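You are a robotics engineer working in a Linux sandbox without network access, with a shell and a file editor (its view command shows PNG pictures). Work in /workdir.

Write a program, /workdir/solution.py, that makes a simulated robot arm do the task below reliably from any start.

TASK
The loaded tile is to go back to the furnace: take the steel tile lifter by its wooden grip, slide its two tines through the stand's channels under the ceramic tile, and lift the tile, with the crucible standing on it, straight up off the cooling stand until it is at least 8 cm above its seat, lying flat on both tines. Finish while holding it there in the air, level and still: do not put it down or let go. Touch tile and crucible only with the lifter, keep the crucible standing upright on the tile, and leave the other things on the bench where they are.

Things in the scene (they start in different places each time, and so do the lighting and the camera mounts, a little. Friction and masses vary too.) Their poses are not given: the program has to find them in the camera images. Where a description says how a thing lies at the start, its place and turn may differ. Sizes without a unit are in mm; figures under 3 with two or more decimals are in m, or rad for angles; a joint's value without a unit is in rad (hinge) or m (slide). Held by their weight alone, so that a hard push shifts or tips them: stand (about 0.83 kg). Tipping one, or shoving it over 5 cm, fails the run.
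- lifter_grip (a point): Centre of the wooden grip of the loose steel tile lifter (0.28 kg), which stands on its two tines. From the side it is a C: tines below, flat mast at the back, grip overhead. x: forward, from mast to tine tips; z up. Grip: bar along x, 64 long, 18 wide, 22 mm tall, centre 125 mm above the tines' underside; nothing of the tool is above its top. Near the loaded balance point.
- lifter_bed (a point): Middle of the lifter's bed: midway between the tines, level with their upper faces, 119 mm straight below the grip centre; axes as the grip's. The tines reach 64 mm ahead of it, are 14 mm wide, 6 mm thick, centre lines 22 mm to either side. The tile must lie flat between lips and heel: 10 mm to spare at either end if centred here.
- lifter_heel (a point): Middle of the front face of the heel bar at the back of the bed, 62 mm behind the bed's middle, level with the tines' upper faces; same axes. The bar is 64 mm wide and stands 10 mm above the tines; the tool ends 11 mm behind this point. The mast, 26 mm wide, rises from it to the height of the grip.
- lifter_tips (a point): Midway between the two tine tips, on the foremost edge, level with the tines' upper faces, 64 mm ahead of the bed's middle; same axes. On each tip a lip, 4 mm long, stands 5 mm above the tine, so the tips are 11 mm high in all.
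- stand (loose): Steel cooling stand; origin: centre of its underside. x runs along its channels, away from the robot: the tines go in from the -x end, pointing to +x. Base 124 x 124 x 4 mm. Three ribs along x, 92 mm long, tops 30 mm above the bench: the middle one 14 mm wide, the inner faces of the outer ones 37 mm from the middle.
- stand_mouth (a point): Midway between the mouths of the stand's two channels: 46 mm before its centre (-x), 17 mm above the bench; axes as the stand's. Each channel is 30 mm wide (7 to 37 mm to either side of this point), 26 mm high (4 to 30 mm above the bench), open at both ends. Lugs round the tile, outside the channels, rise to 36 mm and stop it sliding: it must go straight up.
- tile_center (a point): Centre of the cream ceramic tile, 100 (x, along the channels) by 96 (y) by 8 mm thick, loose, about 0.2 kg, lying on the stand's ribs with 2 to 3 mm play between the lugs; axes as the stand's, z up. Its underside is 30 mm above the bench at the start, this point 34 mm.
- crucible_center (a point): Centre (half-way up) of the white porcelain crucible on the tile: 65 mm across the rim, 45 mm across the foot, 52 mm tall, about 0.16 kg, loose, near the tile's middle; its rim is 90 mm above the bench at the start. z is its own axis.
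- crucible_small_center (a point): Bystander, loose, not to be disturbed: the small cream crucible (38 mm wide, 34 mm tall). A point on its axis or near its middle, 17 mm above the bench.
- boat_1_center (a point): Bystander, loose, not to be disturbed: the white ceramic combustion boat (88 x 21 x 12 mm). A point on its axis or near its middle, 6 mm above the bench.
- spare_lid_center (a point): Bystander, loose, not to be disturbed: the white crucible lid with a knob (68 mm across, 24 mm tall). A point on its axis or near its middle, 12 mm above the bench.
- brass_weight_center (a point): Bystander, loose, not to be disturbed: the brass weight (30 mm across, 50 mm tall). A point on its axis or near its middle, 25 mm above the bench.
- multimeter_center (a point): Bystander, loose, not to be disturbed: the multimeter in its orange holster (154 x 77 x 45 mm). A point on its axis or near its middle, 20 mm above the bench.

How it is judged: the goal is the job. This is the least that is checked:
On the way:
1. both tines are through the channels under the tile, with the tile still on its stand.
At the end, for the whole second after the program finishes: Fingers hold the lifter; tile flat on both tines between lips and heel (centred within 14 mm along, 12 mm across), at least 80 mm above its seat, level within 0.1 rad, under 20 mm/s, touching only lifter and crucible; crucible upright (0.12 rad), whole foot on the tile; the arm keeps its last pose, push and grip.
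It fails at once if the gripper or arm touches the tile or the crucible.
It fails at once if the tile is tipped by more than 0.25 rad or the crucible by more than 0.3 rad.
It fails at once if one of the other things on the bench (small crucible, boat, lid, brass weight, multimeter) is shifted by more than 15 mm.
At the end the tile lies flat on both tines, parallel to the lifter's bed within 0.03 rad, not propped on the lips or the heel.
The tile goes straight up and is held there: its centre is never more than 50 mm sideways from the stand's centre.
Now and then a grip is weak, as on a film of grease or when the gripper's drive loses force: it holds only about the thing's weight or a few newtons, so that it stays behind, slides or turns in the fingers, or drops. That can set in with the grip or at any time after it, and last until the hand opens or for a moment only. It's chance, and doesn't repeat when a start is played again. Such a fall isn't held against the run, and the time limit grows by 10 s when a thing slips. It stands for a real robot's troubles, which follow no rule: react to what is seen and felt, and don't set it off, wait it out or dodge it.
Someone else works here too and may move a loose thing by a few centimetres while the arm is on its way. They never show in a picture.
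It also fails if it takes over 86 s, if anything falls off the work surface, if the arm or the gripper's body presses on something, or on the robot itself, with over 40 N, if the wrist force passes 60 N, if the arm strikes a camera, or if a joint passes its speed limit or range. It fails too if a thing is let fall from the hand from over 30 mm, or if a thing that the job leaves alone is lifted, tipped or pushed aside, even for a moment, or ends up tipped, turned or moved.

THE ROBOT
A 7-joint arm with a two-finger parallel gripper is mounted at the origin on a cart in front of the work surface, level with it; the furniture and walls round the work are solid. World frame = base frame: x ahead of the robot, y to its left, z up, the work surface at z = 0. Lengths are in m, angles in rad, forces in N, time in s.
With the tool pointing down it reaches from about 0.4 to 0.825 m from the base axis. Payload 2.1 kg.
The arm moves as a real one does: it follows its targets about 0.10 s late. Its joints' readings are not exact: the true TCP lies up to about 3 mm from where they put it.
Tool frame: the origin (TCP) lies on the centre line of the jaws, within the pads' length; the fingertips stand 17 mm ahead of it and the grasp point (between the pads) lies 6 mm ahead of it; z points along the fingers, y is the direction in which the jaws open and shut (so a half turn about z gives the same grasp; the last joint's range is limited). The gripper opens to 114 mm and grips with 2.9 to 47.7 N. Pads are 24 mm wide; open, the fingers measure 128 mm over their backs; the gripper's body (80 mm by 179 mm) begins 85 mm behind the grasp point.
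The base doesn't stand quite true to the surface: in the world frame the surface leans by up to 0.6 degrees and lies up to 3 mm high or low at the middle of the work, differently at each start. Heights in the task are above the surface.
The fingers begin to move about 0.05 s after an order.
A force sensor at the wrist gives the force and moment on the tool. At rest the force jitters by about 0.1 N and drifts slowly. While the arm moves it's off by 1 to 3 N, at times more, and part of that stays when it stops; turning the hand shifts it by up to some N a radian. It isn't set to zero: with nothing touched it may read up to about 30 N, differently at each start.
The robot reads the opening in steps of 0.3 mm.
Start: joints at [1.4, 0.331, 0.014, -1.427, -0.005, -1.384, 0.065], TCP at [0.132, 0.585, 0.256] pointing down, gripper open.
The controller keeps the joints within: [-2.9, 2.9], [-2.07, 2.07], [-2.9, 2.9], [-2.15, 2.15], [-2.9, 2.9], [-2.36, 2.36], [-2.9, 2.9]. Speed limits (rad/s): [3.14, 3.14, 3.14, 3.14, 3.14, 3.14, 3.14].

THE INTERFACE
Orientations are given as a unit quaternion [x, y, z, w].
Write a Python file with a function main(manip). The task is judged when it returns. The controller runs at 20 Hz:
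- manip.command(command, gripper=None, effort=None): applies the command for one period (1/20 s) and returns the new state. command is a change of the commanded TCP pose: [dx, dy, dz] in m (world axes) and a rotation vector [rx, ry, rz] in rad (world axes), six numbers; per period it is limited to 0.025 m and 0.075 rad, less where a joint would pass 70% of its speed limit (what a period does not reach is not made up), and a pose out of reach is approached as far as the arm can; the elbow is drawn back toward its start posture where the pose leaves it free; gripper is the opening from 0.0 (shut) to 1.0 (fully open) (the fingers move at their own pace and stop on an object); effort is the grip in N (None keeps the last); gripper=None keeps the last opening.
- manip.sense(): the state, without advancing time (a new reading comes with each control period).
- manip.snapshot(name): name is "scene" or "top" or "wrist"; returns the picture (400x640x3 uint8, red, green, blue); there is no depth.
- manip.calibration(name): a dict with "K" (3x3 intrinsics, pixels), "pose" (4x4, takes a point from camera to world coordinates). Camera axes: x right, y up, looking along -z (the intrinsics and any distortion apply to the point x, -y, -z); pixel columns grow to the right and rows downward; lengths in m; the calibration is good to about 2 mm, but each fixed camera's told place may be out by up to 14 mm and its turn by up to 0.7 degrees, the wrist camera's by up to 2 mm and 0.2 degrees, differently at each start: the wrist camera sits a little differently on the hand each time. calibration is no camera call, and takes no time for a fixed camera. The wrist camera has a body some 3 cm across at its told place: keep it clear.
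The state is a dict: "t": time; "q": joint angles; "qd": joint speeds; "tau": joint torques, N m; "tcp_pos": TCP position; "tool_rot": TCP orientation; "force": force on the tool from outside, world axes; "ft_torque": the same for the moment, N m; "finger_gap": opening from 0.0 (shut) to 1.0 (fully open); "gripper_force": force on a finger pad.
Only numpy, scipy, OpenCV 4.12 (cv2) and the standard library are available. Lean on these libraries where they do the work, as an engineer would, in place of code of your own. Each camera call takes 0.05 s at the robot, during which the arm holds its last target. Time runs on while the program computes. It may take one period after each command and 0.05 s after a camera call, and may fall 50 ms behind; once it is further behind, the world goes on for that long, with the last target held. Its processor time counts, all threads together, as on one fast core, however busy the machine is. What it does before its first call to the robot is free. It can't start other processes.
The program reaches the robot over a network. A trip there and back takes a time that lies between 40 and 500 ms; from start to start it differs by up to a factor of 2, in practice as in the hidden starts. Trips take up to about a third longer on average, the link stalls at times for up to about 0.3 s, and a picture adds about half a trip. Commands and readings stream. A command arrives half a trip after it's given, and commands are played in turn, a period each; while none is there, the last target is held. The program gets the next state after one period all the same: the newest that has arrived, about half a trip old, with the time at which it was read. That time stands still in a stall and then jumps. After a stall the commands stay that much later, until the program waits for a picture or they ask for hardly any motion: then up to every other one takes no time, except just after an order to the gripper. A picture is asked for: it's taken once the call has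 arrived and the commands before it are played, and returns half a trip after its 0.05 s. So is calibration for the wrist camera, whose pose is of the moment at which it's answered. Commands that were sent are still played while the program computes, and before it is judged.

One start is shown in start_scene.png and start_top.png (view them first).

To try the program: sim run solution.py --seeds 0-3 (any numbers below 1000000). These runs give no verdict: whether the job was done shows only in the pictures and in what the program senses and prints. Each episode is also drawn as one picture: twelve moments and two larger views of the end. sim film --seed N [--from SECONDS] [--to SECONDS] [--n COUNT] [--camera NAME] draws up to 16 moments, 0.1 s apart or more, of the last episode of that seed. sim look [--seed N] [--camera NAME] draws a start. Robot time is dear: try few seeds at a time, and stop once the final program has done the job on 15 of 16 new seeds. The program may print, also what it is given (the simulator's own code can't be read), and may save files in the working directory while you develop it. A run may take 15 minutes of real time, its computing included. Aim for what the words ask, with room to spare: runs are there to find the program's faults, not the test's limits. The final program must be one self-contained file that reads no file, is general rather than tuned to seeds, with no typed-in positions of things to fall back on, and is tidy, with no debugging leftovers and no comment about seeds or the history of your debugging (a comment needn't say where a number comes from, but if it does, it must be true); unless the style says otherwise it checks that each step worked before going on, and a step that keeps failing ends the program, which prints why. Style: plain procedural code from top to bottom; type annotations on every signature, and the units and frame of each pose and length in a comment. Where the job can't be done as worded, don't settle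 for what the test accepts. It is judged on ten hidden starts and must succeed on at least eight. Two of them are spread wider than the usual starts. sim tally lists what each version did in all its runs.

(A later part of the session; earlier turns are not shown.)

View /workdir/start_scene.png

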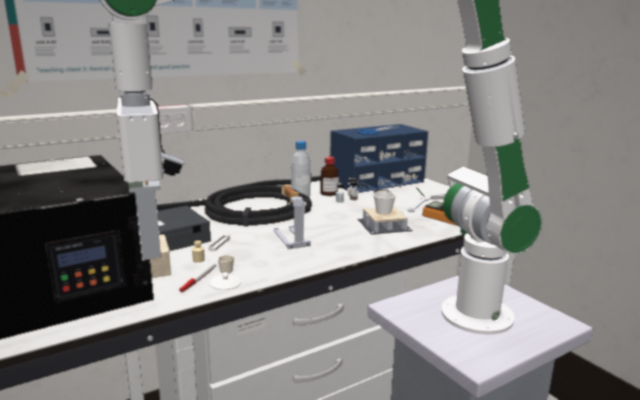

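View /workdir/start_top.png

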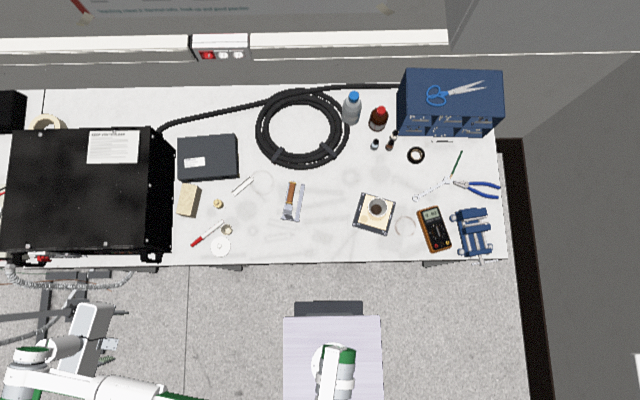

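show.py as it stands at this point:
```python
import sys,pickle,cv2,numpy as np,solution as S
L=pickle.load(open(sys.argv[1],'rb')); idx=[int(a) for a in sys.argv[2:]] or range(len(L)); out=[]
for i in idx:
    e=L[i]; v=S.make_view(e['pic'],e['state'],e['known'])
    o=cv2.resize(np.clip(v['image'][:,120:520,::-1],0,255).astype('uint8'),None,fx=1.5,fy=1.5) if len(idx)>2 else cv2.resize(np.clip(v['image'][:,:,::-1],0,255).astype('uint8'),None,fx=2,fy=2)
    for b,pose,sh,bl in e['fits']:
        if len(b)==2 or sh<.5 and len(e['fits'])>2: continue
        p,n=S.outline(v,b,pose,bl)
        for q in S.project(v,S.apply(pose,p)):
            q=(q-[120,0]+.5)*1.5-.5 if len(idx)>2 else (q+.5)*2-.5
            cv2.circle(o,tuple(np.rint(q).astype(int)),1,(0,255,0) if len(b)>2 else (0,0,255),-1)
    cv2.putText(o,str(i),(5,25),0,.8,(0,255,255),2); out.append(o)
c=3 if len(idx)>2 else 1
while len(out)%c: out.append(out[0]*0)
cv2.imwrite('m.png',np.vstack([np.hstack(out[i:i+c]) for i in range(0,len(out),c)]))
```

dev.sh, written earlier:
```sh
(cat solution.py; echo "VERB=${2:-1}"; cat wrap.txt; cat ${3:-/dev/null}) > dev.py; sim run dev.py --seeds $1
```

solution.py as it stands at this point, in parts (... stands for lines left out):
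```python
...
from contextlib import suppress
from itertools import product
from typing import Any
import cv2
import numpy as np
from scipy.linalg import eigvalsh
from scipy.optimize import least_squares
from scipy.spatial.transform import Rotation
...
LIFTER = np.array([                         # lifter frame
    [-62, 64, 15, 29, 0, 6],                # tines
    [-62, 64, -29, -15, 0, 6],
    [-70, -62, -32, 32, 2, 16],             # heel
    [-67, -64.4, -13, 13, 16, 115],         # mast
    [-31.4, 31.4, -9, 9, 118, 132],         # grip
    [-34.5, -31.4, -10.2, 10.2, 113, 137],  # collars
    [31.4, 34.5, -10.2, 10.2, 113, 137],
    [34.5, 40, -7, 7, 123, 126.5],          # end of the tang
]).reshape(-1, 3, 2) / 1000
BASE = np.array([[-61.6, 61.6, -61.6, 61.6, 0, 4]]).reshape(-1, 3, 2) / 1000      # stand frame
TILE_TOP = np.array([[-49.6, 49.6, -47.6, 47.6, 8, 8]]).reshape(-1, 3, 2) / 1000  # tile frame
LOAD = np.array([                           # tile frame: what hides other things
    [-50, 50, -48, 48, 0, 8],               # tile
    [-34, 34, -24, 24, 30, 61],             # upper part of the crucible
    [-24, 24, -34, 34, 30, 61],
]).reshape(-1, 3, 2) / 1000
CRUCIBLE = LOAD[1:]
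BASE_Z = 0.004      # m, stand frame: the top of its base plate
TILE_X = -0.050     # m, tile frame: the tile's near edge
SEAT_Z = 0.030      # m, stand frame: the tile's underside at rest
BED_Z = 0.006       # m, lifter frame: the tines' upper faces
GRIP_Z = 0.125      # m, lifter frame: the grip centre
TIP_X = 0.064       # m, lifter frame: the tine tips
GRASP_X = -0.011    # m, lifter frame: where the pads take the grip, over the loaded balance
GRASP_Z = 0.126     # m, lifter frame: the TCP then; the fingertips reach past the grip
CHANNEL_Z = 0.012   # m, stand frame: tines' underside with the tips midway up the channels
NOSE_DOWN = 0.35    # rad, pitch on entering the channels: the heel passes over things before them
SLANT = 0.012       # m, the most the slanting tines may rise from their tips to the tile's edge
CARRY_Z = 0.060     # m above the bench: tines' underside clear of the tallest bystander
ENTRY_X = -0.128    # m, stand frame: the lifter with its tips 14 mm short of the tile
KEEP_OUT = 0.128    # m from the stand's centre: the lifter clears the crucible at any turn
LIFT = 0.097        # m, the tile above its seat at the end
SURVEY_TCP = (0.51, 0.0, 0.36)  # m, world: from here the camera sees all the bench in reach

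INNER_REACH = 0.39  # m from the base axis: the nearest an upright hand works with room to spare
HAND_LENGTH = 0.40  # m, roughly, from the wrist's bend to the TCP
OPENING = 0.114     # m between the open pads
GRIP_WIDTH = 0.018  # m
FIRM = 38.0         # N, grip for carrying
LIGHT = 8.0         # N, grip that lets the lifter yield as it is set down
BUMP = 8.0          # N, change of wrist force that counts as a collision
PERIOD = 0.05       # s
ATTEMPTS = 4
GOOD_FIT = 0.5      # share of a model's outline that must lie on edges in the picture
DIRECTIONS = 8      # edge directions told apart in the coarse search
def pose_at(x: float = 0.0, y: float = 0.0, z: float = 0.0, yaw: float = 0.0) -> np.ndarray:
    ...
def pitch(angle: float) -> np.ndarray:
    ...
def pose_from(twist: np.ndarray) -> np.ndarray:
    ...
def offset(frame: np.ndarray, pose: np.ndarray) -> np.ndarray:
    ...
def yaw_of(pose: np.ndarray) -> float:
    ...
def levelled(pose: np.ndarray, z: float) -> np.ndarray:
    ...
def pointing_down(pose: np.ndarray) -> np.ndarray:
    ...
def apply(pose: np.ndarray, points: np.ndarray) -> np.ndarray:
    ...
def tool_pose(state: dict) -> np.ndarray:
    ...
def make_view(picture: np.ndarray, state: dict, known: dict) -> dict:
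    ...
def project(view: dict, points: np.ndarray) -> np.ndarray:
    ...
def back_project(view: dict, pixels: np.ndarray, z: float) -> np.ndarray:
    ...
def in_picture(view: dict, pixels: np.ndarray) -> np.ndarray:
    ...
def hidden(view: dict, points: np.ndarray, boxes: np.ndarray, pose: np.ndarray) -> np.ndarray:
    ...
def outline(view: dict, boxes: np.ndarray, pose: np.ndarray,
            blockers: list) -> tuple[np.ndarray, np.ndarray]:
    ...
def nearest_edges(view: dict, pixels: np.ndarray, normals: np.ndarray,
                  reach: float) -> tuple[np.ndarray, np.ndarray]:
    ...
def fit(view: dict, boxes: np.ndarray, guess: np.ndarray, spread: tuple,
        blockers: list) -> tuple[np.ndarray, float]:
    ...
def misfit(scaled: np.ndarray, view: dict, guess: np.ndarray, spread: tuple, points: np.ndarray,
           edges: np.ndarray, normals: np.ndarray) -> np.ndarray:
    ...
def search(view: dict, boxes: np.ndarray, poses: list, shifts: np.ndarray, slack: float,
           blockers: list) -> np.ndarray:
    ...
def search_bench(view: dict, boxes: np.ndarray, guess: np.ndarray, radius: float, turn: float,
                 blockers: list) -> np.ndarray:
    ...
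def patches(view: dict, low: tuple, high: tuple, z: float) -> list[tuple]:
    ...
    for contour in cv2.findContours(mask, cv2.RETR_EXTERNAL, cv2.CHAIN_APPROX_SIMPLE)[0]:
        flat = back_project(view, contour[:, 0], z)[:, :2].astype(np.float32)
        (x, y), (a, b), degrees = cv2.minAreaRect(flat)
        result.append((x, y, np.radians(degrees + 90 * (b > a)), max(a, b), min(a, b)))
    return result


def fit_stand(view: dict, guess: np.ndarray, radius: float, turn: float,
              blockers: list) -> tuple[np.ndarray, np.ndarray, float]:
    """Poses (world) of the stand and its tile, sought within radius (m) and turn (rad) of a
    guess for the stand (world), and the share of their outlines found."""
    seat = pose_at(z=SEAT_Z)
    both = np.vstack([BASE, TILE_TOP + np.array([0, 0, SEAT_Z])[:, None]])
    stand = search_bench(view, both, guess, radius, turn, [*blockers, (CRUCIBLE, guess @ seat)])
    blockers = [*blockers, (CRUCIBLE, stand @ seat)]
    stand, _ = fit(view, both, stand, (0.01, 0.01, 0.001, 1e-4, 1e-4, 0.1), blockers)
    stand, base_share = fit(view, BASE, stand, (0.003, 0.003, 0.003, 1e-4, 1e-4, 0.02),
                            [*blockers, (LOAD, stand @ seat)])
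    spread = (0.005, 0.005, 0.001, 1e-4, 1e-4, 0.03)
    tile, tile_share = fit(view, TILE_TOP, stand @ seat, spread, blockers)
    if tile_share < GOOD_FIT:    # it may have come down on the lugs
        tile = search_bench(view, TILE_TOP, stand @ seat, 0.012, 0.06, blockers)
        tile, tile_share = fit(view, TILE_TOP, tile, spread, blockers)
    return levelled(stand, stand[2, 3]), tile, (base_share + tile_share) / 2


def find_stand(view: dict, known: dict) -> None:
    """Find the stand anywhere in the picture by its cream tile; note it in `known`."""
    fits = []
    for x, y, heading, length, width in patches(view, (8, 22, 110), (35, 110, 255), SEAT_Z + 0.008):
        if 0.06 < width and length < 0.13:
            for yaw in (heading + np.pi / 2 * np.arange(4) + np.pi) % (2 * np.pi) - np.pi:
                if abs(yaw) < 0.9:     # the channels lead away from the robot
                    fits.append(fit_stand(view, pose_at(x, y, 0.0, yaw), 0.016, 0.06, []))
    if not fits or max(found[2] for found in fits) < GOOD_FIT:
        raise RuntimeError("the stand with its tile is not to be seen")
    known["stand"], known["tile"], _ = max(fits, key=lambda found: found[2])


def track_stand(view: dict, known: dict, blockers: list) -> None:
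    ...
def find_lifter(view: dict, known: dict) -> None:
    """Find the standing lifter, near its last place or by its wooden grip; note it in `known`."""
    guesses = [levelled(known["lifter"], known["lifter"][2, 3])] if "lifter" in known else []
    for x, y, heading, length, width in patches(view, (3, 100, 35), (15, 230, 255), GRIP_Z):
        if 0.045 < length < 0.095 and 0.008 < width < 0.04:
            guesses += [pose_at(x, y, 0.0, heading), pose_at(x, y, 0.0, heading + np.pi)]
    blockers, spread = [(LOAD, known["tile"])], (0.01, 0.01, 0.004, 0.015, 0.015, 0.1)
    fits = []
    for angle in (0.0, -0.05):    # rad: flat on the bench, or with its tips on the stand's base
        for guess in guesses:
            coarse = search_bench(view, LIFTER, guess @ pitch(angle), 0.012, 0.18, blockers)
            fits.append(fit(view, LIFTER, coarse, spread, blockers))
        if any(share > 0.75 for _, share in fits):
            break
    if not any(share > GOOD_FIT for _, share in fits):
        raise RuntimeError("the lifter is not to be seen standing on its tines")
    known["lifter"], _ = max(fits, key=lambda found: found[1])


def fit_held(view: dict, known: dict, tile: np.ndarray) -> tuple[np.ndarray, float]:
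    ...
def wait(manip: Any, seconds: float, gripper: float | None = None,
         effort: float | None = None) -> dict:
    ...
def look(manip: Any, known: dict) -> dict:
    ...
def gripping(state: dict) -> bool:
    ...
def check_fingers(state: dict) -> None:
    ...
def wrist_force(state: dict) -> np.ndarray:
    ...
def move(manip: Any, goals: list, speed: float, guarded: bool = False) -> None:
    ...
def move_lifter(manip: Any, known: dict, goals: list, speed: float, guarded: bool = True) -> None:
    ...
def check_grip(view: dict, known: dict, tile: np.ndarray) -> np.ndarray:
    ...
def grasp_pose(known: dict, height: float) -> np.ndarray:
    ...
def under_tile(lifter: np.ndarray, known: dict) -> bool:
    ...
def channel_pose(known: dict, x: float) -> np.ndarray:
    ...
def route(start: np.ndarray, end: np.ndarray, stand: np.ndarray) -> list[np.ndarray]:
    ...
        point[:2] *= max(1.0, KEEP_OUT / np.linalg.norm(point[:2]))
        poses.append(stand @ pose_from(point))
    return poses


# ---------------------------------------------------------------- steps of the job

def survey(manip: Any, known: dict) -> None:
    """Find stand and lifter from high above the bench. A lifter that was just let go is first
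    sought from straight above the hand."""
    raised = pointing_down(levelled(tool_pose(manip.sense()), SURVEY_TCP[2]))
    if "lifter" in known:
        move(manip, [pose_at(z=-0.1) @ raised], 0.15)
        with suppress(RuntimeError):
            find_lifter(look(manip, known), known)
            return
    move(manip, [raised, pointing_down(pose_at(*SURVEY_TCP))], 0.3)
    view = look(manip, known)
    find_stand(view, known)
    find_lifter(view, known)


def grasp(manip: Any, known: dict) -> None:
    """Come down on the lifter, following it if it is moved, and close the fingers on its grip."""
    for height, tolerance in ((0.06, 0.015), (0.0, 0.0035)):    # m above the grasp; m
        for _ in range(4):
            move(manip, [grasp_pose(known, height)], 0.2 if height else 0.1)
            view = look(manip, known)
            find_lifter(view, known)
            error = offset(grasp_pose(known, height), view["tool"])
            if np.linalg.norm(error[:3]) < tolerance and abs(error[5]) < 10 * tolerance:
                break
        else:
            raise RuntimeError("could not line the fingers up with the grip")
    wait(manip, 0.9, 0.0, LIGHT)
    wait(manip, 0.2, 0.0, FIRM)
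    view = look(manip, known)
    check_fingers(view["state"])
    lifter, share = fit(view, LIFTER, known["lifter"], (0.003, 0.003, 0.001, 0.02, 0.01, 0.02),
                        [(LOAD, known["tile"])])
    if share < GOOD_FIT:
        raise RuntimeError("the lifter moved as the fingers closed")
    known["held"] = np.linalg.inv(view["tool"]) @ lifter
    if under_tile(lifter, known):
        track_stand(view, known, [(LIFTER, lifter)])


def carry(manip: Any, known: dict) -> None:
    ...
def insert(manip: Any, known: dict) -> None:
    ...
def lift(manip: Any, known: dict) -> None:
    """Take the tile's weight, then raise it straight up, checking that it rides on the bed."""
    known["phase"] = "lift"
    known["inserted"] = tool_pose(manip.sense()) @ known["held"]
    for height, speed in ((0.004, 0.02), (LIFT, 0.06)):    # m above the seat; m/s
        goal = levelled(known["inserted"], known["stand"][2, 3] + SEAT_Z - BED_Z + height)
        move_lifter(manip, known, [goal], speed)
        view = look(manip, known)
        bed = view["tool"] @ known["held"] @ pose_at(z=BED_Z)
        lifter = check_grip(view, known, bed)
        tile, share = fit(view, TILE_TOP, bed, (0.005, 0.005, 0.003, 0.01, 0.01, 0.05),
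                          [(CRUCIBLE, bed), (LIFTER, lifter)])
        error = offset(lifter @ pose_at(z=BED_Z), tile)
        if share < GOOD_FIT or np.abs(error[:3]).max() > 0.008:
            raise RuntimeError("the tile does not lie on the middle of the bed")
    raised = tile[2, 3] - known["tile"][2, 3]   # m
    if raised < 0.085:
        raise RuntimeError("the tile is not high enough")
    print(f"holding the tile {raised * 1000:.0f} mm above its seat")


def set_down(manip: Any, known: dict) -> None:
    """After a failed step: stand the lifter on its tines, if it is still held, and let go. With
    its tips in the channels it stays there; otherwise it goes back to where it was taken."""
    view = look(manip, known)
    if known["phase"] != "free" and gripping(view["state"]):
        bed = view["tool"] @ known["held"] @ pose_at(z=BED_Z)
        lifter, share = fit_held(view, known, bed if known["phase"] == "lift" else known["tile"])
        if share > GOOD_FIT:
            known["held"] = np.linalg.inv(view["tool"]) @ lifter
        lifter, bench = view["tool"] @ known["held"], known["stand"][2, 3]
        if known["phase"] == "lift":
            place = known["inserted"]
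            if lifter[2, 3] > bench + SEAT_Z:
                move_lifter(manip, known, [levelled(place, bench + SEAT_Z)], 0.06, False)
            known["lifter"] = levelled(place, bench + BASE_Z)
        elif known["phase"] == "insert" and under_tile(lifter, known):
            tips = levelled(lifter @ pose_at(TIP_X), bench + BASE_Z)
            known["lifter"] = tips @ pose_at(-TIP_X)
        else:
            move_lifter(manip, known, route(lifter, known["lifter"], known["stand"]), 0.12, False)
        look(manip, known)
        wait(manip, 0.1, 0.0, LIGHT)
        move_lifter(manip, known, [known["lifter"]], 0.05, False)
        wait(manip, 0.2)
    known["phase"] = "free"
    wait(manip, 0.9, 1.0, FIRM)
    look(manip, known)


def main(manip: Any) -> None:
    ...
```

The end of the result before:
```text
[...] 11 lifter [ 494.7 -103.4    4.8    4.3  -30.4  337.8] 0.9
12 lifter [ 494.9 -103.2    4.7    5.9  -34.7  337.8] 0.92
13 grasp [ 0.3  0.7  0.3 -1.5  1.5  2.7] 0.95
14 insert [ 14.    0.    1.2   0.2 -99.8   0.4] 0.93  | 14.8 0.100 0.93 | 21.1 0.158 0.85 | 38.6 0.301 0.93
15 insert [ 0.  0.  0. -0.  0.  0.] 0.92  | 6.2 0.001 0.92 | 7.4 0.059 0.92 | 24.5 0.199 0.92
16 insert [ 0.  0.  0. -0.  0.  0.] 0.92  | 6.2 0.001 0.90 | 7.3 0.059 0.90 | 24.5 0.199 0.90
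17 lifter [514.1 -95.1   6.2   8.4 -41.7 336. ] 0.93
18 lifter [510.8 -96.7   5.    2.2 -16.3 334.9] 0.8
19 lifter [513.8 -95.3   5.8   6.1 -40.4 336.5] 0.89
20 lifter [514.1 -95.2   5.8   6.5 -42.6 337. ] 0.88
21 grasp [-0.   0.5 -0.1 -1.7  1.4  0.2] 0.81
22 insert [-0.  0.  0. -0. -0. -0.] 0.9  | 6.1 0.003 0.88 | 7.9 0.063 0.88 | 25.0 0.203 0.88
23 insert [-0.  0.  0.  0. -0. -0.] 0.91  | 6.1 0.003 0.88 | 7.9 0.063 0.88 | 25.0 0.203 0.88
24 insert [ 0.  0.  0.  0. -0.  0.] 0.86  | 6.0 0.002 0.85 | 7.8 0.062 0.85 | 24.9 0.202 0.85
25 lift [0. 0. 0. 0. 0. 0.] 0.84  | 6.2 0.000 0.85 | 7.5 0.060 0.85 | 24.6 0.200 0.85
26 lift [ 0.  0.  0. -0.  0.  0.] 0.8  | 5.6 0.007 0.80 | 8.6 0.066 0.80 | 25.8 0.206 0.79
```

```bash
cd /workdir; python3 - <<'E'
s=open('inj.tmpl').read()
s=s.replace("        return s.fix(s.m.command(c,g,2.9 if s.weak else e))","""        if s.weak:
            s.k=getattr(s,'k',0)+1; g=0.175 if s.k<6 else 0.0
            if s.k>=6: s.weak=False
        return s.fix(s.m.command(c,g,e))""")
open('drop.tmpl','w').write(s)
E
cat > inj.sh <<'E'
(echo "WHERE='$2';AFTER=$3"; cat $4.tmpl) > inj.txt; sh dev.sh $1 1 inj.txt | sed 's/F \[.*\] gap/gap/; s/\] stand.*/]/' | cut -c1-190
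E
sh inj.sh 5 carry 65 drop; sh inj.sh 6 insert 42 drop;  sh inj.sh 7 lift 58 drop
```

```text
seed 5: ran (33.11 s, 1.51 s of it while the program computed)
  peaks (forces smoothed over 0.04 s; joint_speed as a share of its limit): {'wrist_N': 3.3, 'joint_speed': 0.27}
  printed:
    #0 t=3.9 free tcp [514.   -0.5 363.4] gap 114.0 gf 0.0 q4 -1.38
        lifter [ 497.6  151.8    1.9    5.7   -0.6 -503.4] [0.99, 0.96, 0.97, 0.52, 0.88]
    #1 t=6.1 free tcp [487.2 156.2 187.3] gap 114.0 gf 0.0 q4 -1.66
        lifter [ 497.6  152.2    0.7    7.2    0.9 -499.1] [0.92, 0.26, 0.92]
    #2 t=7.8 free tcp [487.7 156.5 126.1] gap 114.0 gf 0.0 q4 -1.74
        lifter [ 497.5  152.4    0.6    7.2   -0.4 -500.4] [0.93, 0.37, 0.62]
    #3 t=9.8 free tcp [487.8 156.6 127.1] gap 17.8 gf 38.0 q4 -1.75
    #4 t=11.4 carry tcp [488.7 158.3 186.9] gap 17.8 gf 38.0 q4 -1.68
        slip [ 0. -0. -0. -0. -0. -0.] 0.87 in stand [   4.5  242.    62.1   -0.1   -0.1 -420.1]
    WEAK at 13.4083
    attempt 1 failed: the gripper lost its force
    #5 t=14.3 carry tcp [338.  -62.2 185.7] gap 0.6 gf 0.0 q4 -2.03
    #6 t=15.8 free tcp [338.1 -60.7 184.7] gap 114.0 gf 0.0 q4 -2.03
    #7 t=17.2 free tcp [338.1 -60.4 259.9] gap 114.0 gf 0.0 q4 -1.97
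    #8 t=19.1 free tcp [509.9   0.1 360.8] gap 114.0 gf 0.0 q4 -1.44
    attempt 2 failed: the lifter is not to be seen standing on its tines
    #9 t=19.9 free tcp [510.4  -0.1 360.2] gap 114.0 gf 0.0 q4 -1.44
    #10 t=21.4 free tcp [510.   -0.2 360.1] gap 114.0 gf 0.0 q4 -1.45
    #11 t=22.9 free tcp [510.1  -0.4 260.2] gap 114.0 gf 0.0 q4 -1.64
    #12 t=24.2 free tcp [509.8   0.4 359. ] gap 114.0 gf 0.0 q4 -1.45
    attempt 3 failed: the lifter is not to be seen standing on its tines
    #13 t=25.0 free tcp [510.    0.2 359.9] gap 114.0 gf 0.0 q4 -1.45
    #14 t=26.5 free tcp [510.3   0.2 360.4] gap 114.0 gf 0.0 q4 -1.45
    #15 t=28.1 free tcp [510.1   0.2 259.7] gap 114.0 gf 0.0 q4 -1.64
    #16 t=29.4 free tcp [509.7   0.1 359. ] gap 114.0 gf 0.0 q4 -1.45
    attempt 4 failed: the lifter is not to be seen standing on its tines
    #17 t=30.2 free tcp [509.9  -0.1 359.9] gap 114.0 gf 0.0 q4 -1.45
    #18 t=31.7 free tcp [510.1  -0.1 360.1] gap 114.0 gf 0.0 q4 -1.45
    giving up after 4 attempts
    d/r238161.pkl
seed 5 drawn, picture: /workdir/pics/film_17_5.png
1 run
seed 6: ran (85.6 s, 4.27 s of it while the program computed)
  peaks (forces smoothed over 0.04 s; joint_speed as a share of its limit): {'wrist_N': 15.97, 'joint_speed': 0.68}
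  printed:
    #0 t=3.9 free tcp [513.6  -0.3 362.9] gap 114.0 gf 0.0 q4 -1.38
        lifter [ 576.7 -121.     5.3    3.4    6.2 -110.6] [0.99, 0.96, 0.98, 0.55, 0.83]
    #1 t=6.2 free tcp [ 565.7 -121.   189.4] gap 114.0 gf 0.0 q4 -1.54
        lifter [ 575.3 -123.     6.5   -1.3    4.3 -108. ] [0.91, 0.5, 0.92]
    #2 t=7.9 free tcp [ 564.6 -121.9  131.2] gap 114.0 gf 0.0 q4 -1.63
        lifter [ 574.8 -122.7    4.9   -0.5    7.5 -107.9] [0.93, 0.46, 0.93]
    #3 t=9.9 free tcp [ 564.8 -121.6  132.9] gap 17.8 gf 38.0 q4 -1.64
    #4 t=11.8 carry tcp [ 564.2 -120.8  192.6] gap 17.8 gf 38.0 q4 -1.58
        slip [ 12.6  -0.1  -0.4  -1.1 -92.2   0.1] 0.91 in stand [  55.3 -243.7   59.1   -3.   -92.5  -36.8]
    attempt 1 failed: the lifter slipped in the fingers
    #5 t=12.8 carry tcp [ 564.6 -120.9  192.9] gap 17.8 gf 38.0 q4 -1.58
        slip [ 0.  0.  0. -0. -0. -0.] 0.91 in stand [  55.9 -243.8   59.4   -3.1  -93.9  -36.8]
    #6 t=14.1 carry tcp [ 563.  -119.9  194.7] gap 17.8 gf 38.0 q4 -1.50
    #7 t=17.7 free tcp [ 563.8 -121.3  133.7] gap 114.0 gf 0.0 q4 -1.58
    #8 t=19.5 free tcp [ 563.8 -121.3  260.6] gap 114.0 gf 0.0 q4 -1.48
        lifter [ 576.1 -123.9    6.3   -0.9    7.5 -112.4] [0.87, 0.36, 0.87]
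    #9 t=20.9 free tcp [ 566.4 -123.1  192.9] gap 114.0 gf 0.0 q4 -1.58
        lifter [ 576.3 -123.7    5.7   -1.6    7.1 -112.1] [0.88, 0.58, 0.88]
    #10 t=22.7 free tcp [ 566.3 -122.3  131.6] gap 114.0 gf 0.0 q4 -1.65
        lifter [ 576.5 -124.     5.5   -1.3    3.8 -111.6] [0.93, 0.48, 0.93]
    #11 t=24.8 free tcp [ 566.1 -122.1  131.4] gap 17.8 gf 38.0 q4 -1.65
    #12 t=26.5 carry tcp [ 565.7 -122.   191.7] gap 17.8 gf 38.0 q4 -1.58
        slip [-0. -0.  0. -0. -0.  0.] 0.88 in stand [  44.1 -244.3   59.9   -0.1    0.1  -42.8]
    #13 t=30.1 carry tcp [411.  133.2 191.9] gap 17.8 gf 38.0 q4 -1.95
        slip [-0. -0.  0.  0.  0. -0.] 0.89 in stand [-127.7    0.1   60.1    0.1   -0.7   -0.3]
        stand [549.1 122.8   6.4 -69.6] tile [-0.2 -1.  29.3  0.3] [0.97, 0.96]
    #14 t=32.4 insert tcp [458.5 130.7 162.8] gap 17.8 gf 38.0 q4 -1.63
        slip [ 0.  0.  0.  0.  0. -0.] 0.9 in stand [-124.     0.7   34.1    0.1  350.1    2.4]
        stand [550.4 123.6   6.3 -73.2] tile [-0.2 -1.  29.2  3.3] [0.73, 0.91]
    WEAK at 32.8083
    attempt 2 failed: the gripper lost its force
    #15 t=33.8 insert tcp [493.1 128.2 159.8] gap 0.6 gf 0.0 q4 -1.56
    #16 t=35.5 free tcp [493.5 127.9 159.7] gap 114.0 gf 0.0 q4 -1.56
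    #17 t=37.3 free tcp [493.3 127.8 259.8] gap 114.0 gf 0.0 q4 -1.65
        lifter [ 437.   130.1    6.4  -12.4   -3.  3086.8] [0.0, 0.78, 0.75]
    #18 t=43.5 free tcp [446.6 129.7 191.8] gap 114.0 gf 0.0 q4 -1.69
        lifter [442.2 131.9   7.5  -0.6 -19.8 -64. ] [0.55, 0.49, 0.75, 0.41, 0.49, 0.56]
    #19 t=50.1 free tcp [429.  132.5 193.2] gap 114.0 gf 0.0 q4 -1.86
        lifter [440.7 130.6   8.9  -1.  -25.4 -61.1] [0.91, 0.73, 0.91]
    #20 t=51.8 free tcp [426.5 131.6 134.4] gap 114.0 gf 0.0 q4 -1.95
        lifter [ 437.   130.7    4.6   19.9    0.3 3082.3] [0.67, 0.78, 0.67]
    #21 t=59.3 free tcp [449.5 129.8 130.6] gap 114.0 gf 2.1 q4 -1.76
    attempt 3 failed: the lifter is not to be seen standing on its tines
    #22 t=60.4 free tcp [449.6 129.9 130.7] gap 114.0 gf 2.1 q4 -1.76
    #23 t=62.0 free tcp [449.6 129.9 130.7] gap 114.0 gf 2.1 q4 -1.76
    #24 t=63.8 free tcp [449.6 130.  259.9] gap 114.0 gf 0.0 q4 -1.58
        lifter [ 466.   152.4    8.2   13.6   -2.2 2692.9] [0.2, 0.75, 0.71, 0.17, 0.64, 0.56]
    #25 t=65.8 free tcp [477.1 147.6 194.5] gap 114.0 gf 0.0 q4 -1.61
        lifter [ 464.5  152.8   11.4   10.7   -2.9 2686.7] [0.73, 0.42, 0.57, 0.47, 0.69, 0.47]
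    #26 t=67.6 free tcp [475.8 146.9 137.1] gap 114.0 gf 0.0 q4 -1.68
        lifter [ 463.6  153.    12.    21.6   -5.2 2687.1] [0.66, 0.49, 0.52, 0.45, 0.58, 0.5]
    #27 t=69.8 free tcp [475.7 146.8 136.9] gap 17.8 gf 38.0 q4 -1.68
    #28 t=71.6 carry tcp [473.9 147.9 197.2] gap 17.8 gf 38.0 q4 -1.62
        slip [0. 0. 0. 0. 0. 0.] 0.64 in stand [ -88.8   23.1   65.8    0.2   -0.3 2761.1]
    attempt 4 failed: the lifter struck something
    #29 t=76.0 carry tcp [254.8 -36.8 201.3] gap 17.8 gf 38.0 q4 -2.14
        slip [ 0. -0. -0.  0. -0.  0.] 0.67 in stand [-280.3 -170.2   69.9   -3.4   -4.1 1408.4]
    #30 t=80.5 carry tcp [429.1 151.8 194.4] gap 17.8 gf 38.0 q4 -1.74
    #31 t=84.2 free tcp [476.  146.3 136.4] gap 114.0 gf 0.0 q4 -1.70
    giving up after 4 attempts
    d/r239206.pkl
seed 6 drawn, picture: /workdir/pics/film_18_6.png
1 run
seed 7: ran (40.62 s, 1.75 s of it while the program computed)
  peaks (forces smoothed over 0.04 s; joint_speed as a share of its limit): {'wrist_N': 6.6, 'joint_speed': 0.21}
  printed:
    #0 t=3.8 free tcp [513.6   1.4 363.1] gap 114.0 gf 0.0 q4 -1.38
        lifter [500.5 175.8   5.5   1.7  -7.9 350.2] [0.98, 0.96, 0.98, 0.91, 0.45]
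    #1 t=6.2 free tcp [488.1 170.7 190.3] gap 114.0 gf 0.0 q4 -1.72
        lifter [501.8 175.9   4.8   5.7  -6.5 349.7] [0.91, 0.91, 0.46]
    #2 t=7.8 free tcp [490.8 171.3 130.7] gap 114.0 gf 0.0 q4 -1.80
        lifter [501.9 176.1   4.7   4.2  -7.5 350.7] [0.93, 0.93, 0.43]
    #3 t=9.7 free tcp [490.8 171.3 131. ] gap 17.8 gf 38.0 q4 -1.80
    #4 t=11.3 carry tcp [491.6 172.  190.9] gap 17.8 gf 38.0 q4 -1.72
        slip [-0.  0.  0. -0. -0.  0.] 0.95 in stand [-80.2 293.5  62.7  -0.2   0.2 468.7]
    #5 t=14.9 carry tcp [ 409.8 -107.7  188.2] gap 17.8 gf 38.0 q4 -1.92
        slip [-0. -0.  0.  0. -0.  0.] 0.95 in stand [-127.6    1.3   60.1    0.5   -0.5    1.9]
        stand [ 546.  -123.     2.8 -117.3] tile [ 0.2 -0.7 29.6  1.5] [0.97, 0.96]
    #6 t=17.0 insert tcp [ 457.6 -113.6  158.6] gap 17.8 gf 38.0 q4 -1.62
        slip [ 0.  0.  0.  0.  0. -0.] 0.92 in stand [-121.8   -0.8   33.5   -0.4  350.5   -1.3]
        stand [ 546.4 -124.2    2.4 -120.3] tile [ 0.4 -0.7 29.4  4.9] [0.75, 0.91]
    #7 t=18.8 insert tcp [ 499.2 -118.8  152.5] gap 17.8 gf 38.0 q4 -1.59
        slip [-0. -0. -0. -0.  0. -0.] 0.92 in stand [-68.2   0.   25.1   0.2 251.8  -0.1]
        stand [ 546.3 -124.6    2.6 -117.6] tile [-0.2 -0.8 29.4 -1.3] [0.94, 0.96]
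    #8 t=20.8 insert tcp [ 534.8 -123.7  140.9] gap 17.8 gf 38.0 q4 -1.71
        slip [ 0.  0.  0.  0.  0. -0.] 0.86 in stand [-0.4 -0.1 12.  -0.1 -0.  -0.3]
        stand [ 545.9 -125.     2.7 -117.9] tile [-0.3 -0.7 29.3 -0.4] [0.97, 0.97]
    #9 t=22.7 lift tcp [ 534.9 -123.5  156.8] gap 17.8 gf 38.0 q4 -1.69
        slip [-0.  0.  0.  0. -0. -0.] 0.87 in stand [-0.1  0.4 27.9  0.1  0.2  0.3]
    WEAK at 24.225
    attempt 1 failed: the gripper lost its force
    #10 t=25.1 lift tcp [ 535.5 -123.7  250.9] gap 0.6 gf 0.0 q4 -1.56
    #11 t=26.7 free tcp [ 535.  -123.5  249.9] gap 114.0 gf 0.0 q4 -1.56
    #12 t=27.6 free tcp [ 534.7 -123.5  259.6] gap 114.0 gf 0.0 q4 -1.55
        lifter [ 535.3 -119.1    6.7    4.6   -2.3 -119.1] [0.01, 0.65, 0.78]
    #13 t=29.0 free tcp [ 524.5 -118.5  193.4] gap 114.0 gf 0.0 q4 -1.68
        lifter [ 534.7 -118.7    5.8    5.    -0.3 -118.4] [0.87, 0.64, 0.87]
    #14 t=30.6 free tcp [ 523.6 -118.1  131.6] gap 114.0 gf 0.0 q4 -1.76
        lifter [ 535.4 -118.7    6.5    4.8   -2.9 -118.2] [0.9, 0.61, 0.87]
    #15 t=32.5 free tcp [ 523.5 -118.   131.5] gap 17.8 gf 38.0 q4 -1.76
        stand [ 544.5 -124.8    2.5 -117.4] tile [-2.8  0.4 29.2 -0.5] [0.91, 0.97]
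    #16 t=33.7 insert tcp [ 528.3 -122.5  141.1] gap 17.8 gf 38.0 q4 -1.70
        slip [ 0.  0.  0.  0. -0.  0.] 0.87 in stand [-9.5  0.5 13.3 -0.3 38.1  1.2]
        stand [ 544.7 -124.1    2.6 -114.8] tile [-2.7  0.4 29.2 -1.9] [0.97, 0.97]
    #17 t=34.8 insert tcp [ 530.5 -123.1  139.4] gap 17.8 gf 38.0 q4 -1.73
        slip [ 0. -0.  0.  0.  0. -0.] 0.89 in stand [-2.7 -0.5 11.9  0.   0.2 -0.7]
        stand [ 544.5 -124.7    2.8 -117.1] tile [-2.8  0.4 29.2 -0.4] [0.97, 0.97]
    #18 t=36.7 lift tcp [ 530.2 -123.1  155.6] gap 17.8 gf 38.0 q4 -1.71
        slip [ 0. -0. -0. -0. -0. -0.] 0.89 in stand [-2.9  0.2 27.9 -0.2  0.5  1.6]
    #19 t=39.2 lift tcp [ 530.6 -123.   248.6] gap 17.8 gf 38.0 q4 -1.58
        slip [ 0. -0. -0. -0.  0. -0.] 0.88 in stand [ -2.3   0.4 120.9   0.3  -0.2   1.7]
    holding the tile 93 mm above its seat
    end tile in lifter [-0.3 -0.2  1.7  0.6  1.3 -1.6] 0.97
    d/r239700.pkl
seed 7 drawn, picture: /workdir/pics/film_19_7.png
1 run
```

```bash
cd /workdir; sim film --seed 5 --from 13.2 --to 14.8 --n 12; python3 show.py d/r239206.pkl 15 17 18 19 20 24
```

View /workdir/m.png

View /workdir/pics/film_17_5.png

```text
picture: /workdir/pics/part_1_5.png
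```

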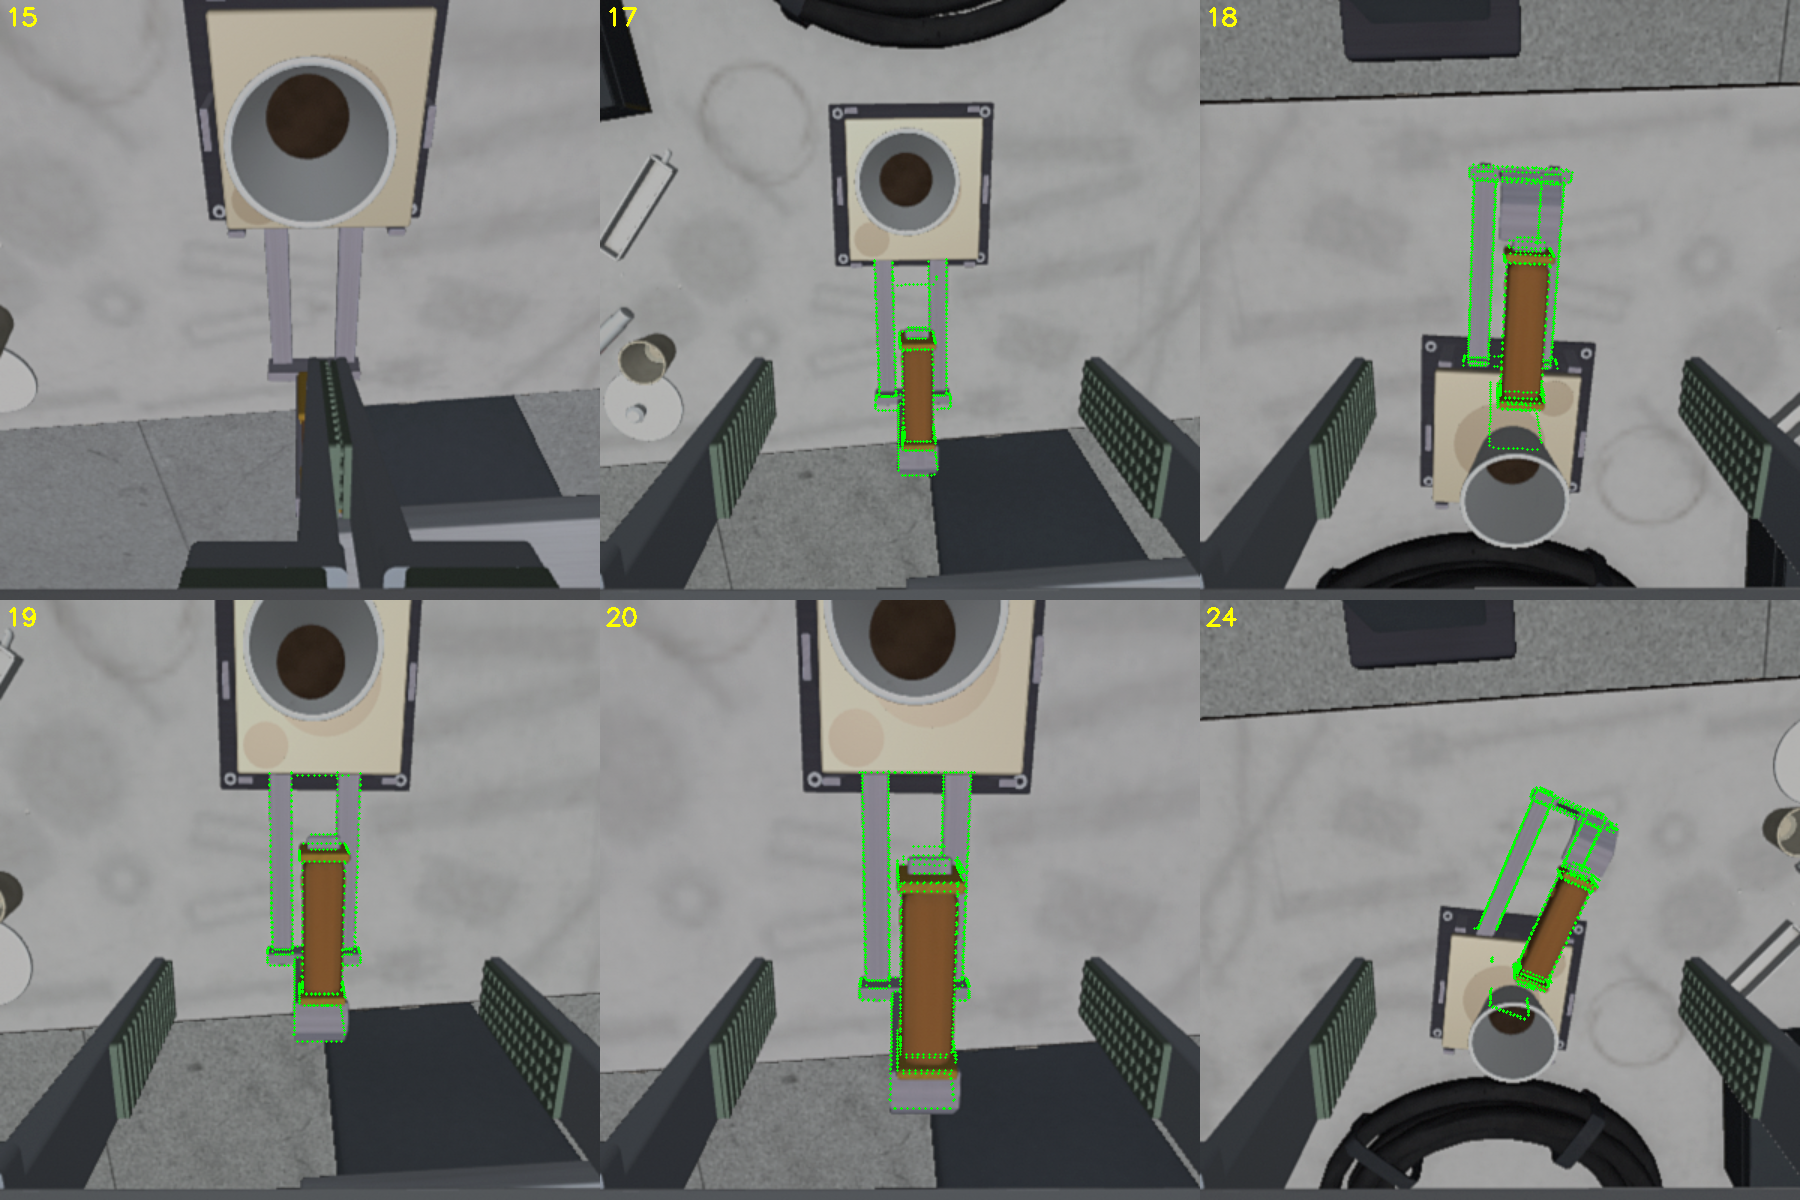

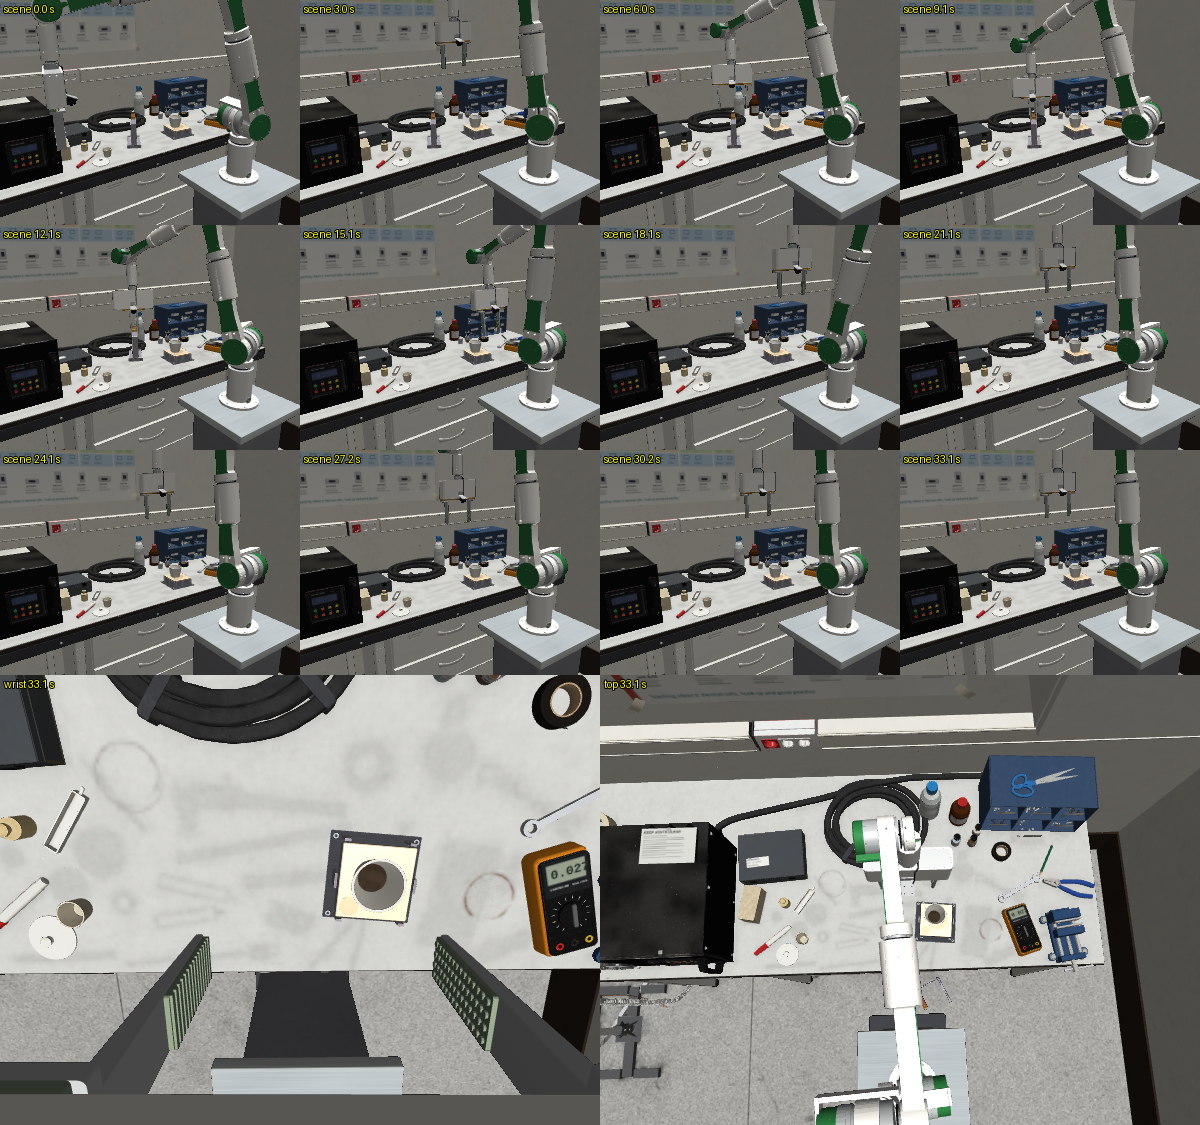

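```bash
cd /workdir; cat > ed.py <<'E'
s=open('solution.py').read()
def R(a,b):
    global s
    assert s.count(a)==1,a
    s=s.replace(a,b)
def F(a,b,t):
    global s
    i=s.index(a); j=s.index(b,i); s=s[:i]+t+s[j:]
R('''def fit_stand''','''def headings(heading: float, count: int, limit: float) -> list[float]:
    """Of the count yaws (rad, world) spread evenly round from a heading, those that point away
    from the robot to within limit (rad)."""
    yaws = (heading + 2 * np.pi * np.arange(count) / count + np.pi) % (2 * np.pi) - np.pi
    return [yaw for yaw in yaws if abs(yaw) < limit]


def fit_stand''')
F('            for yaw in (heading + np.pi / 2','    if not fits','''            fits += [fit_stand(view, pose_at(x, y, 0.0, yaw), 0.016, 0.06, [])
                     for yaw in headings(heading, 4, 0.9)]
''')
R('[pose_at(x, y, 0.0, heading), pose_at(x, y, 0.0, heading + np.pi)]','[pose_at(x, y, 0.0, yaw) for yaw in headings(heading, 2, 1.8)]')
R('if any(share > 0.75 for','if any(share > 0.85 for')
R('SURVEY_TCP = (0.51, 0.0, 0.36)  # m, world: from here the camera sees all the bench in reach','''SURVEY_X = 0.51     # m, world: the TCP from which the camera sees all the bench in reach
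SURVEY_Z = 0.36     # m, world
SURVEY_YS = (0.0, -0.18, 0.18)  # m, world: the first place to look from, and two more''')
F('def survey','def grasp(','''def survey(manip: Any, known: dict) -> None:
    """Find stand and lifter from high above the bench. A lifter that was just let go is first
    sought from straight above the hand."""
    way = [pointing_down(levelled(tool_pose(manip.sense()), SURVEY_Z))]
    if "lifter" in known:
        move(manip, [pose_at(z=-0.1) @ way[0]], 0.15)
        with suppress(RuntimeError):
            find_lifter(look(manip, known), known)
            return
    for y in SURVEY_YS:
        move(manip, [*way, pointing_down(pose_at(SURVEY_X, y, SURVEY_Z))], 0.3)
        way, view = [], look(manip, known)
        with suppress(RuntimeError):
            find_stand(view, known)
        if "stand" in known:
            with suppress(RuntimeError):
                find_lifter(view, known)
                return
    raise RuntimeError(f"cannot find the {'standing lifter' if 'stand' in known else 'stand'}")


''')
F('        tile, share = fit(view, TILE_TOP, bed','def set_down','''        tile, share = fit(view, TILE_TOP, bed, (0.005, 0.005, 0.002, 0.01, 0.01, 0.05),
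                          [(CRUCIBLE, bed), (LIFTER, lifter)])
        error = offset(lifter @ pose_at(z=BED_Z), tile)
        if share < GOOD_FIT or np.abs(error[:2]).max() > 0.008:
            raise RuntimeError("the tile does not lie on the middle of the bed")
    raised = lifter[2, 3] + BED_Z - known["stand"][2, 3] - SEAT_Z   # m
    if raised < LIFT - 0.01 or lifter[2, 2] < np.cos(0.05):
        raise RuntimeError("the tile is not level at its full height")
    print(f"holding the tile {raised * 1000:.0f} mm above its seat")


''')
open('solution.py','w').write(s)
E
python3 ed.py; OMP_NUM_THREADS=1 python3 replay.py 239206 235735| grep lifter | head -24;  sh inj.sh 6 insert 42 drop | grep -v "slip \[.*0\. .*0\. .*0\. "; for s in 108 112 146; do sh dev.sh $s 0; done
```

```text
0 lifter [ 576.7 -121.     5.3    3.4    6.2 -110.6] 0.83
1 lifter [ 575.3 -123.     6.5   -1.3    4.3 -108. ] 0.92
2 lifter [ 574.8 -122.7    4.9   -0.5    7.5 -107.9] 0.93
7 lifter [ 576.4 -123.8    5.     0.6   -2.5 -112.6] 0.75
8 lifter [ 576.1 -123.9    6.3   -1.     7.3 -112.1] 0.87
9 lifter [ 576.3 -123.7    5.7   -1.6    7.1 -112.1] 0.86
10 lifter [ 576.5 -124.     5.5   -1.3    3.8 -111.6] 0.92
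16 lifter [433.1 130.8   7.    3.2  11.9 -65.8] 0.65
17 lifter [440.8 130.1   9.    2.5 -28.  -57.9] 0.93
18 lifter [442.2 131.9   7.5  -0.6 -19.8 -64. ] 0.69
19 lifter [440.8 130.6   9.3  -1.1 -25.9 -61.1] 0.92
20 lifter [440.1 130.7   7.2   1.  -35.1 -61.9] 0.79
21 the lifter is not to be seen standing on its tines
22 the lifter is not to be seen standing on its tines
23 the lifter is not to be seen standing on its tines
24 lifter [ 470.5  150.5    6.6   -7.6  -22.1 -451.1] 0.71
25 lifter [ 470.   150.2    7.4   -6.6  -20.5 -457. ] 0.62
26 lifter [ 470.6  149.6   10.7   -6.5  -20.9 -456.3] 0.61
31 the lifter is not to be seen standing on its tines
0 lifter [ 538.    72.9    4.3   -1.6    5.  -148.5] 0.93
1 lifter [ 537.7   72.4    1.8   -2.5   10.3 -148.7] 0.88
2 lifter [ 538.    72.9    1.7   -2.5    7.1 -148.1] 0.93
9 lifter [ 495.3 -102.8    5.7    6.5  -30.1  338.8] 0.96
10 lifter [ 495.3 -103.     6.1    5.3  -33.2  339.3] 0.87
seed 6: ran (57.63 s, 3.82 s of it while the program computed)
  peaks (forces smoothed over 0.04 s; joint_speed as a share of its limit): {'wrist_N': 50.41, 'joint_speed': 0.28}
  printed:
    #0 t=3.9 free tcp [513.6  -0.3 362.9] gap 114.0 gf 0.0 q4 -1.38
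        lifter [ 576.7 -121.     5.3    3.4    6.2 -110.6] [0.99, 0.96, 0.98, 0.83, 0.63]
    #1 t=6.2 free tcp [ 565.7 -121.   189.4] gap 114.0 gf 0.0 q4 -1.54
        lifter [ 575.4 -123.     6.5   -1.1    4.1 -108. ] [0.92, 0.91]
    #2 t=7.9 free tcp [ 564.6 -121.9  131.3] gap 114.0 gf 0.0 q4 -1.63
        lifter [ 574.8 -122.7    5.1   -0.5    7.5 -107.9] [0.93, 0.93]
    #3 t=9.8 free tcp [ 564.8 -121.7  133. ] gap 17.8 gf 38.0 q4 -1.64
    #4 t=11.7 carry tcp [ 564.4 -120.9  192.8] gap 17.8 gf 38.0 q4 -1.58
    #5 t=15.4 carry tcp [410.5 133.2 192.8] gap 17.8 gf 38.0 q4 -1.94
        slip [  7.7  -0.2  -0.   -1.1 -56.3  -0.7] 0.94 in stand [-120.5   -0.1   59.7   -1.1  -56.2   -0.8]
    attempt 1 failed: the lifter slipped in the fingers
    #6 t=16.4 carry tcp [410.2 133.2 192.9] gap 17.8 gf 38.0 q4 -1.94
    #7 t=20.1 carry tcp [ 563.9 -120.5  193.6] gap 17.8 gf 38.0 q4 -1.52
    #8 t=23.5 free tcp [ 564.6 -118.9  133.2] gap 114.0 gf 0.0 q4 -1.61
    #9 t=25.4 free tcp [ 563.9 -120.6  260.4] gap 114.0 gf 0.0 q4 -1.48
    #10 t=27.3 free tcp [510.   -0.3 360.9] gap 114.0 gf 0.0 q4 -1.46
    #11 t=29.1 free tcp [ 511.2 -177.8  358.8] gap 114.0 gf 0.0 q4 -1.37
    #12 t=31.6 free tcp [509.4 178.9 360.4] gap 114.0 gf 0.0 q4 -1.40
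    attempt 2 failed: cannot find the standing lifter
    #13 t=32.5 free tcp [509.4 179.1 360.4] gap 114.0 gf 0.0 q4 -1.40
    #14 t=34.1 free tcp [509.4 179.1 360.4] gap 114.0 gf 0.0 q4 -1.39
    #15 t=35.8 free tcp [509.3 179.1 260. ] gap 114.0 gf 0.0 q4 -1.58
    #16 t=38.1 free tcp [511.4   2.4 360. ] gap 114.0 gf 0.0 q4 -1.44
    #17 t=39.9 free tcp [ 510.  -179.1  359.9] gap 114.0 gf 0.0 q4 -1.35
    #18 t=42.5 free tcp [509.8 179.1 360. ] gap 114.0 gf 0.0 q4 -1.40
    attempt 3 failed: cannot find the standing lifter
    #19 t=43.4 free tcp [509.8 179.4 359.9] gap 114.0 gf 0.0 q4 -1.39
    #20 t=45.2 free tcp [509.8 179.4 359.9] gap 114.0 gf 0.0 q4 -1.39
    #21 t=46.9 free tcp [509.8 179.4 260.1] gap 114.0 gf 0.0 q4 -1.58
    #22 t=49.1 free tcp [511.6   2.7 359.9] gap 114.0 gf 0.0 q4 -1.44
    #23 t=51.0 free tcp [ 509.7 -179.5  359.9] gap 114.0 gf 0.0 q4 -1.35
    #24 t=53.6 free tcp [509.9 179.1 359.9] gap 114.0 gf 0.0 q4 -1.40
    attempt 4 failed: cannot find the standing lifter
    #25 t=54.6 free tcp [509.9 179.4 359.9] gap 114.0 gf 0.0 q4 -1.39
    #26 t=56.2 free tcp [509.8 179.4 359.9] gap 114.0 gf 0.0 q4 -1.39
    giving up after 4 attempts
    d/r241169.pkl
seed 6 drawn, picture: /workdir/pics/film_20_6.png
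1 run
seed 108: ran (39.62 s, 1.86 s of it while the program computed)
  peaks (forces smoothed over 0.04 s; joint_speed as a share of its limit): {'wrist_N': 7.31, 'joint_speed': 0.28}; upsets: ['lifter was moved 27 mm at 5.2 s']
  printed:
    attempt 1 failed: the gripper lost its force
    holding the tile 97 mm above its seat
    end tile in lifter [-0.8  0.3  4.9  1.5  1.  -3. ] 0.87
    d/r241594.pkl
seed 108 drawn, picture: /workdir/pics/film_21_108.png
1 run
seed 112: ran (63.99 s, 4.2 s of it while the program computed)
  peaks (forces smoothed over 0.04 s; joint_speed as a share of its limit): {'wrist_N': 16.22, 'joint_speed': 0.21}
  printed:
    attempt 1 failed: the lifter slipped in the fingers
    attempt 2 failed: the lifter slipped in the fingers
    holding the tile 97 mm above its seat
    end tile in lifter [ 0.2 -0.1  2.   2.1  1.8  8.4] 0.97
    d/r242401.pkl
seed 112 drawn, picture: /workdir/pics/film_22_112.png
1 run
seed 146: ran (26.92 s, 1.36 s of it while the program computed)
  peaks (forces smoothed over 0.04 s; joint_speed as a share of its limit): {'wrist_N': 6.67, 'joint_speed': 0.24}
  printed:
    holding the tile 97 mm above its seat
    end tile in lifter [ 0.1  1.3  8.  -0.9 -0.9  2.5] 0.97
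    d/r242655.pkl
seed 146 drawn, picture: /workdir/pics/film_23_146.png
1 run
```

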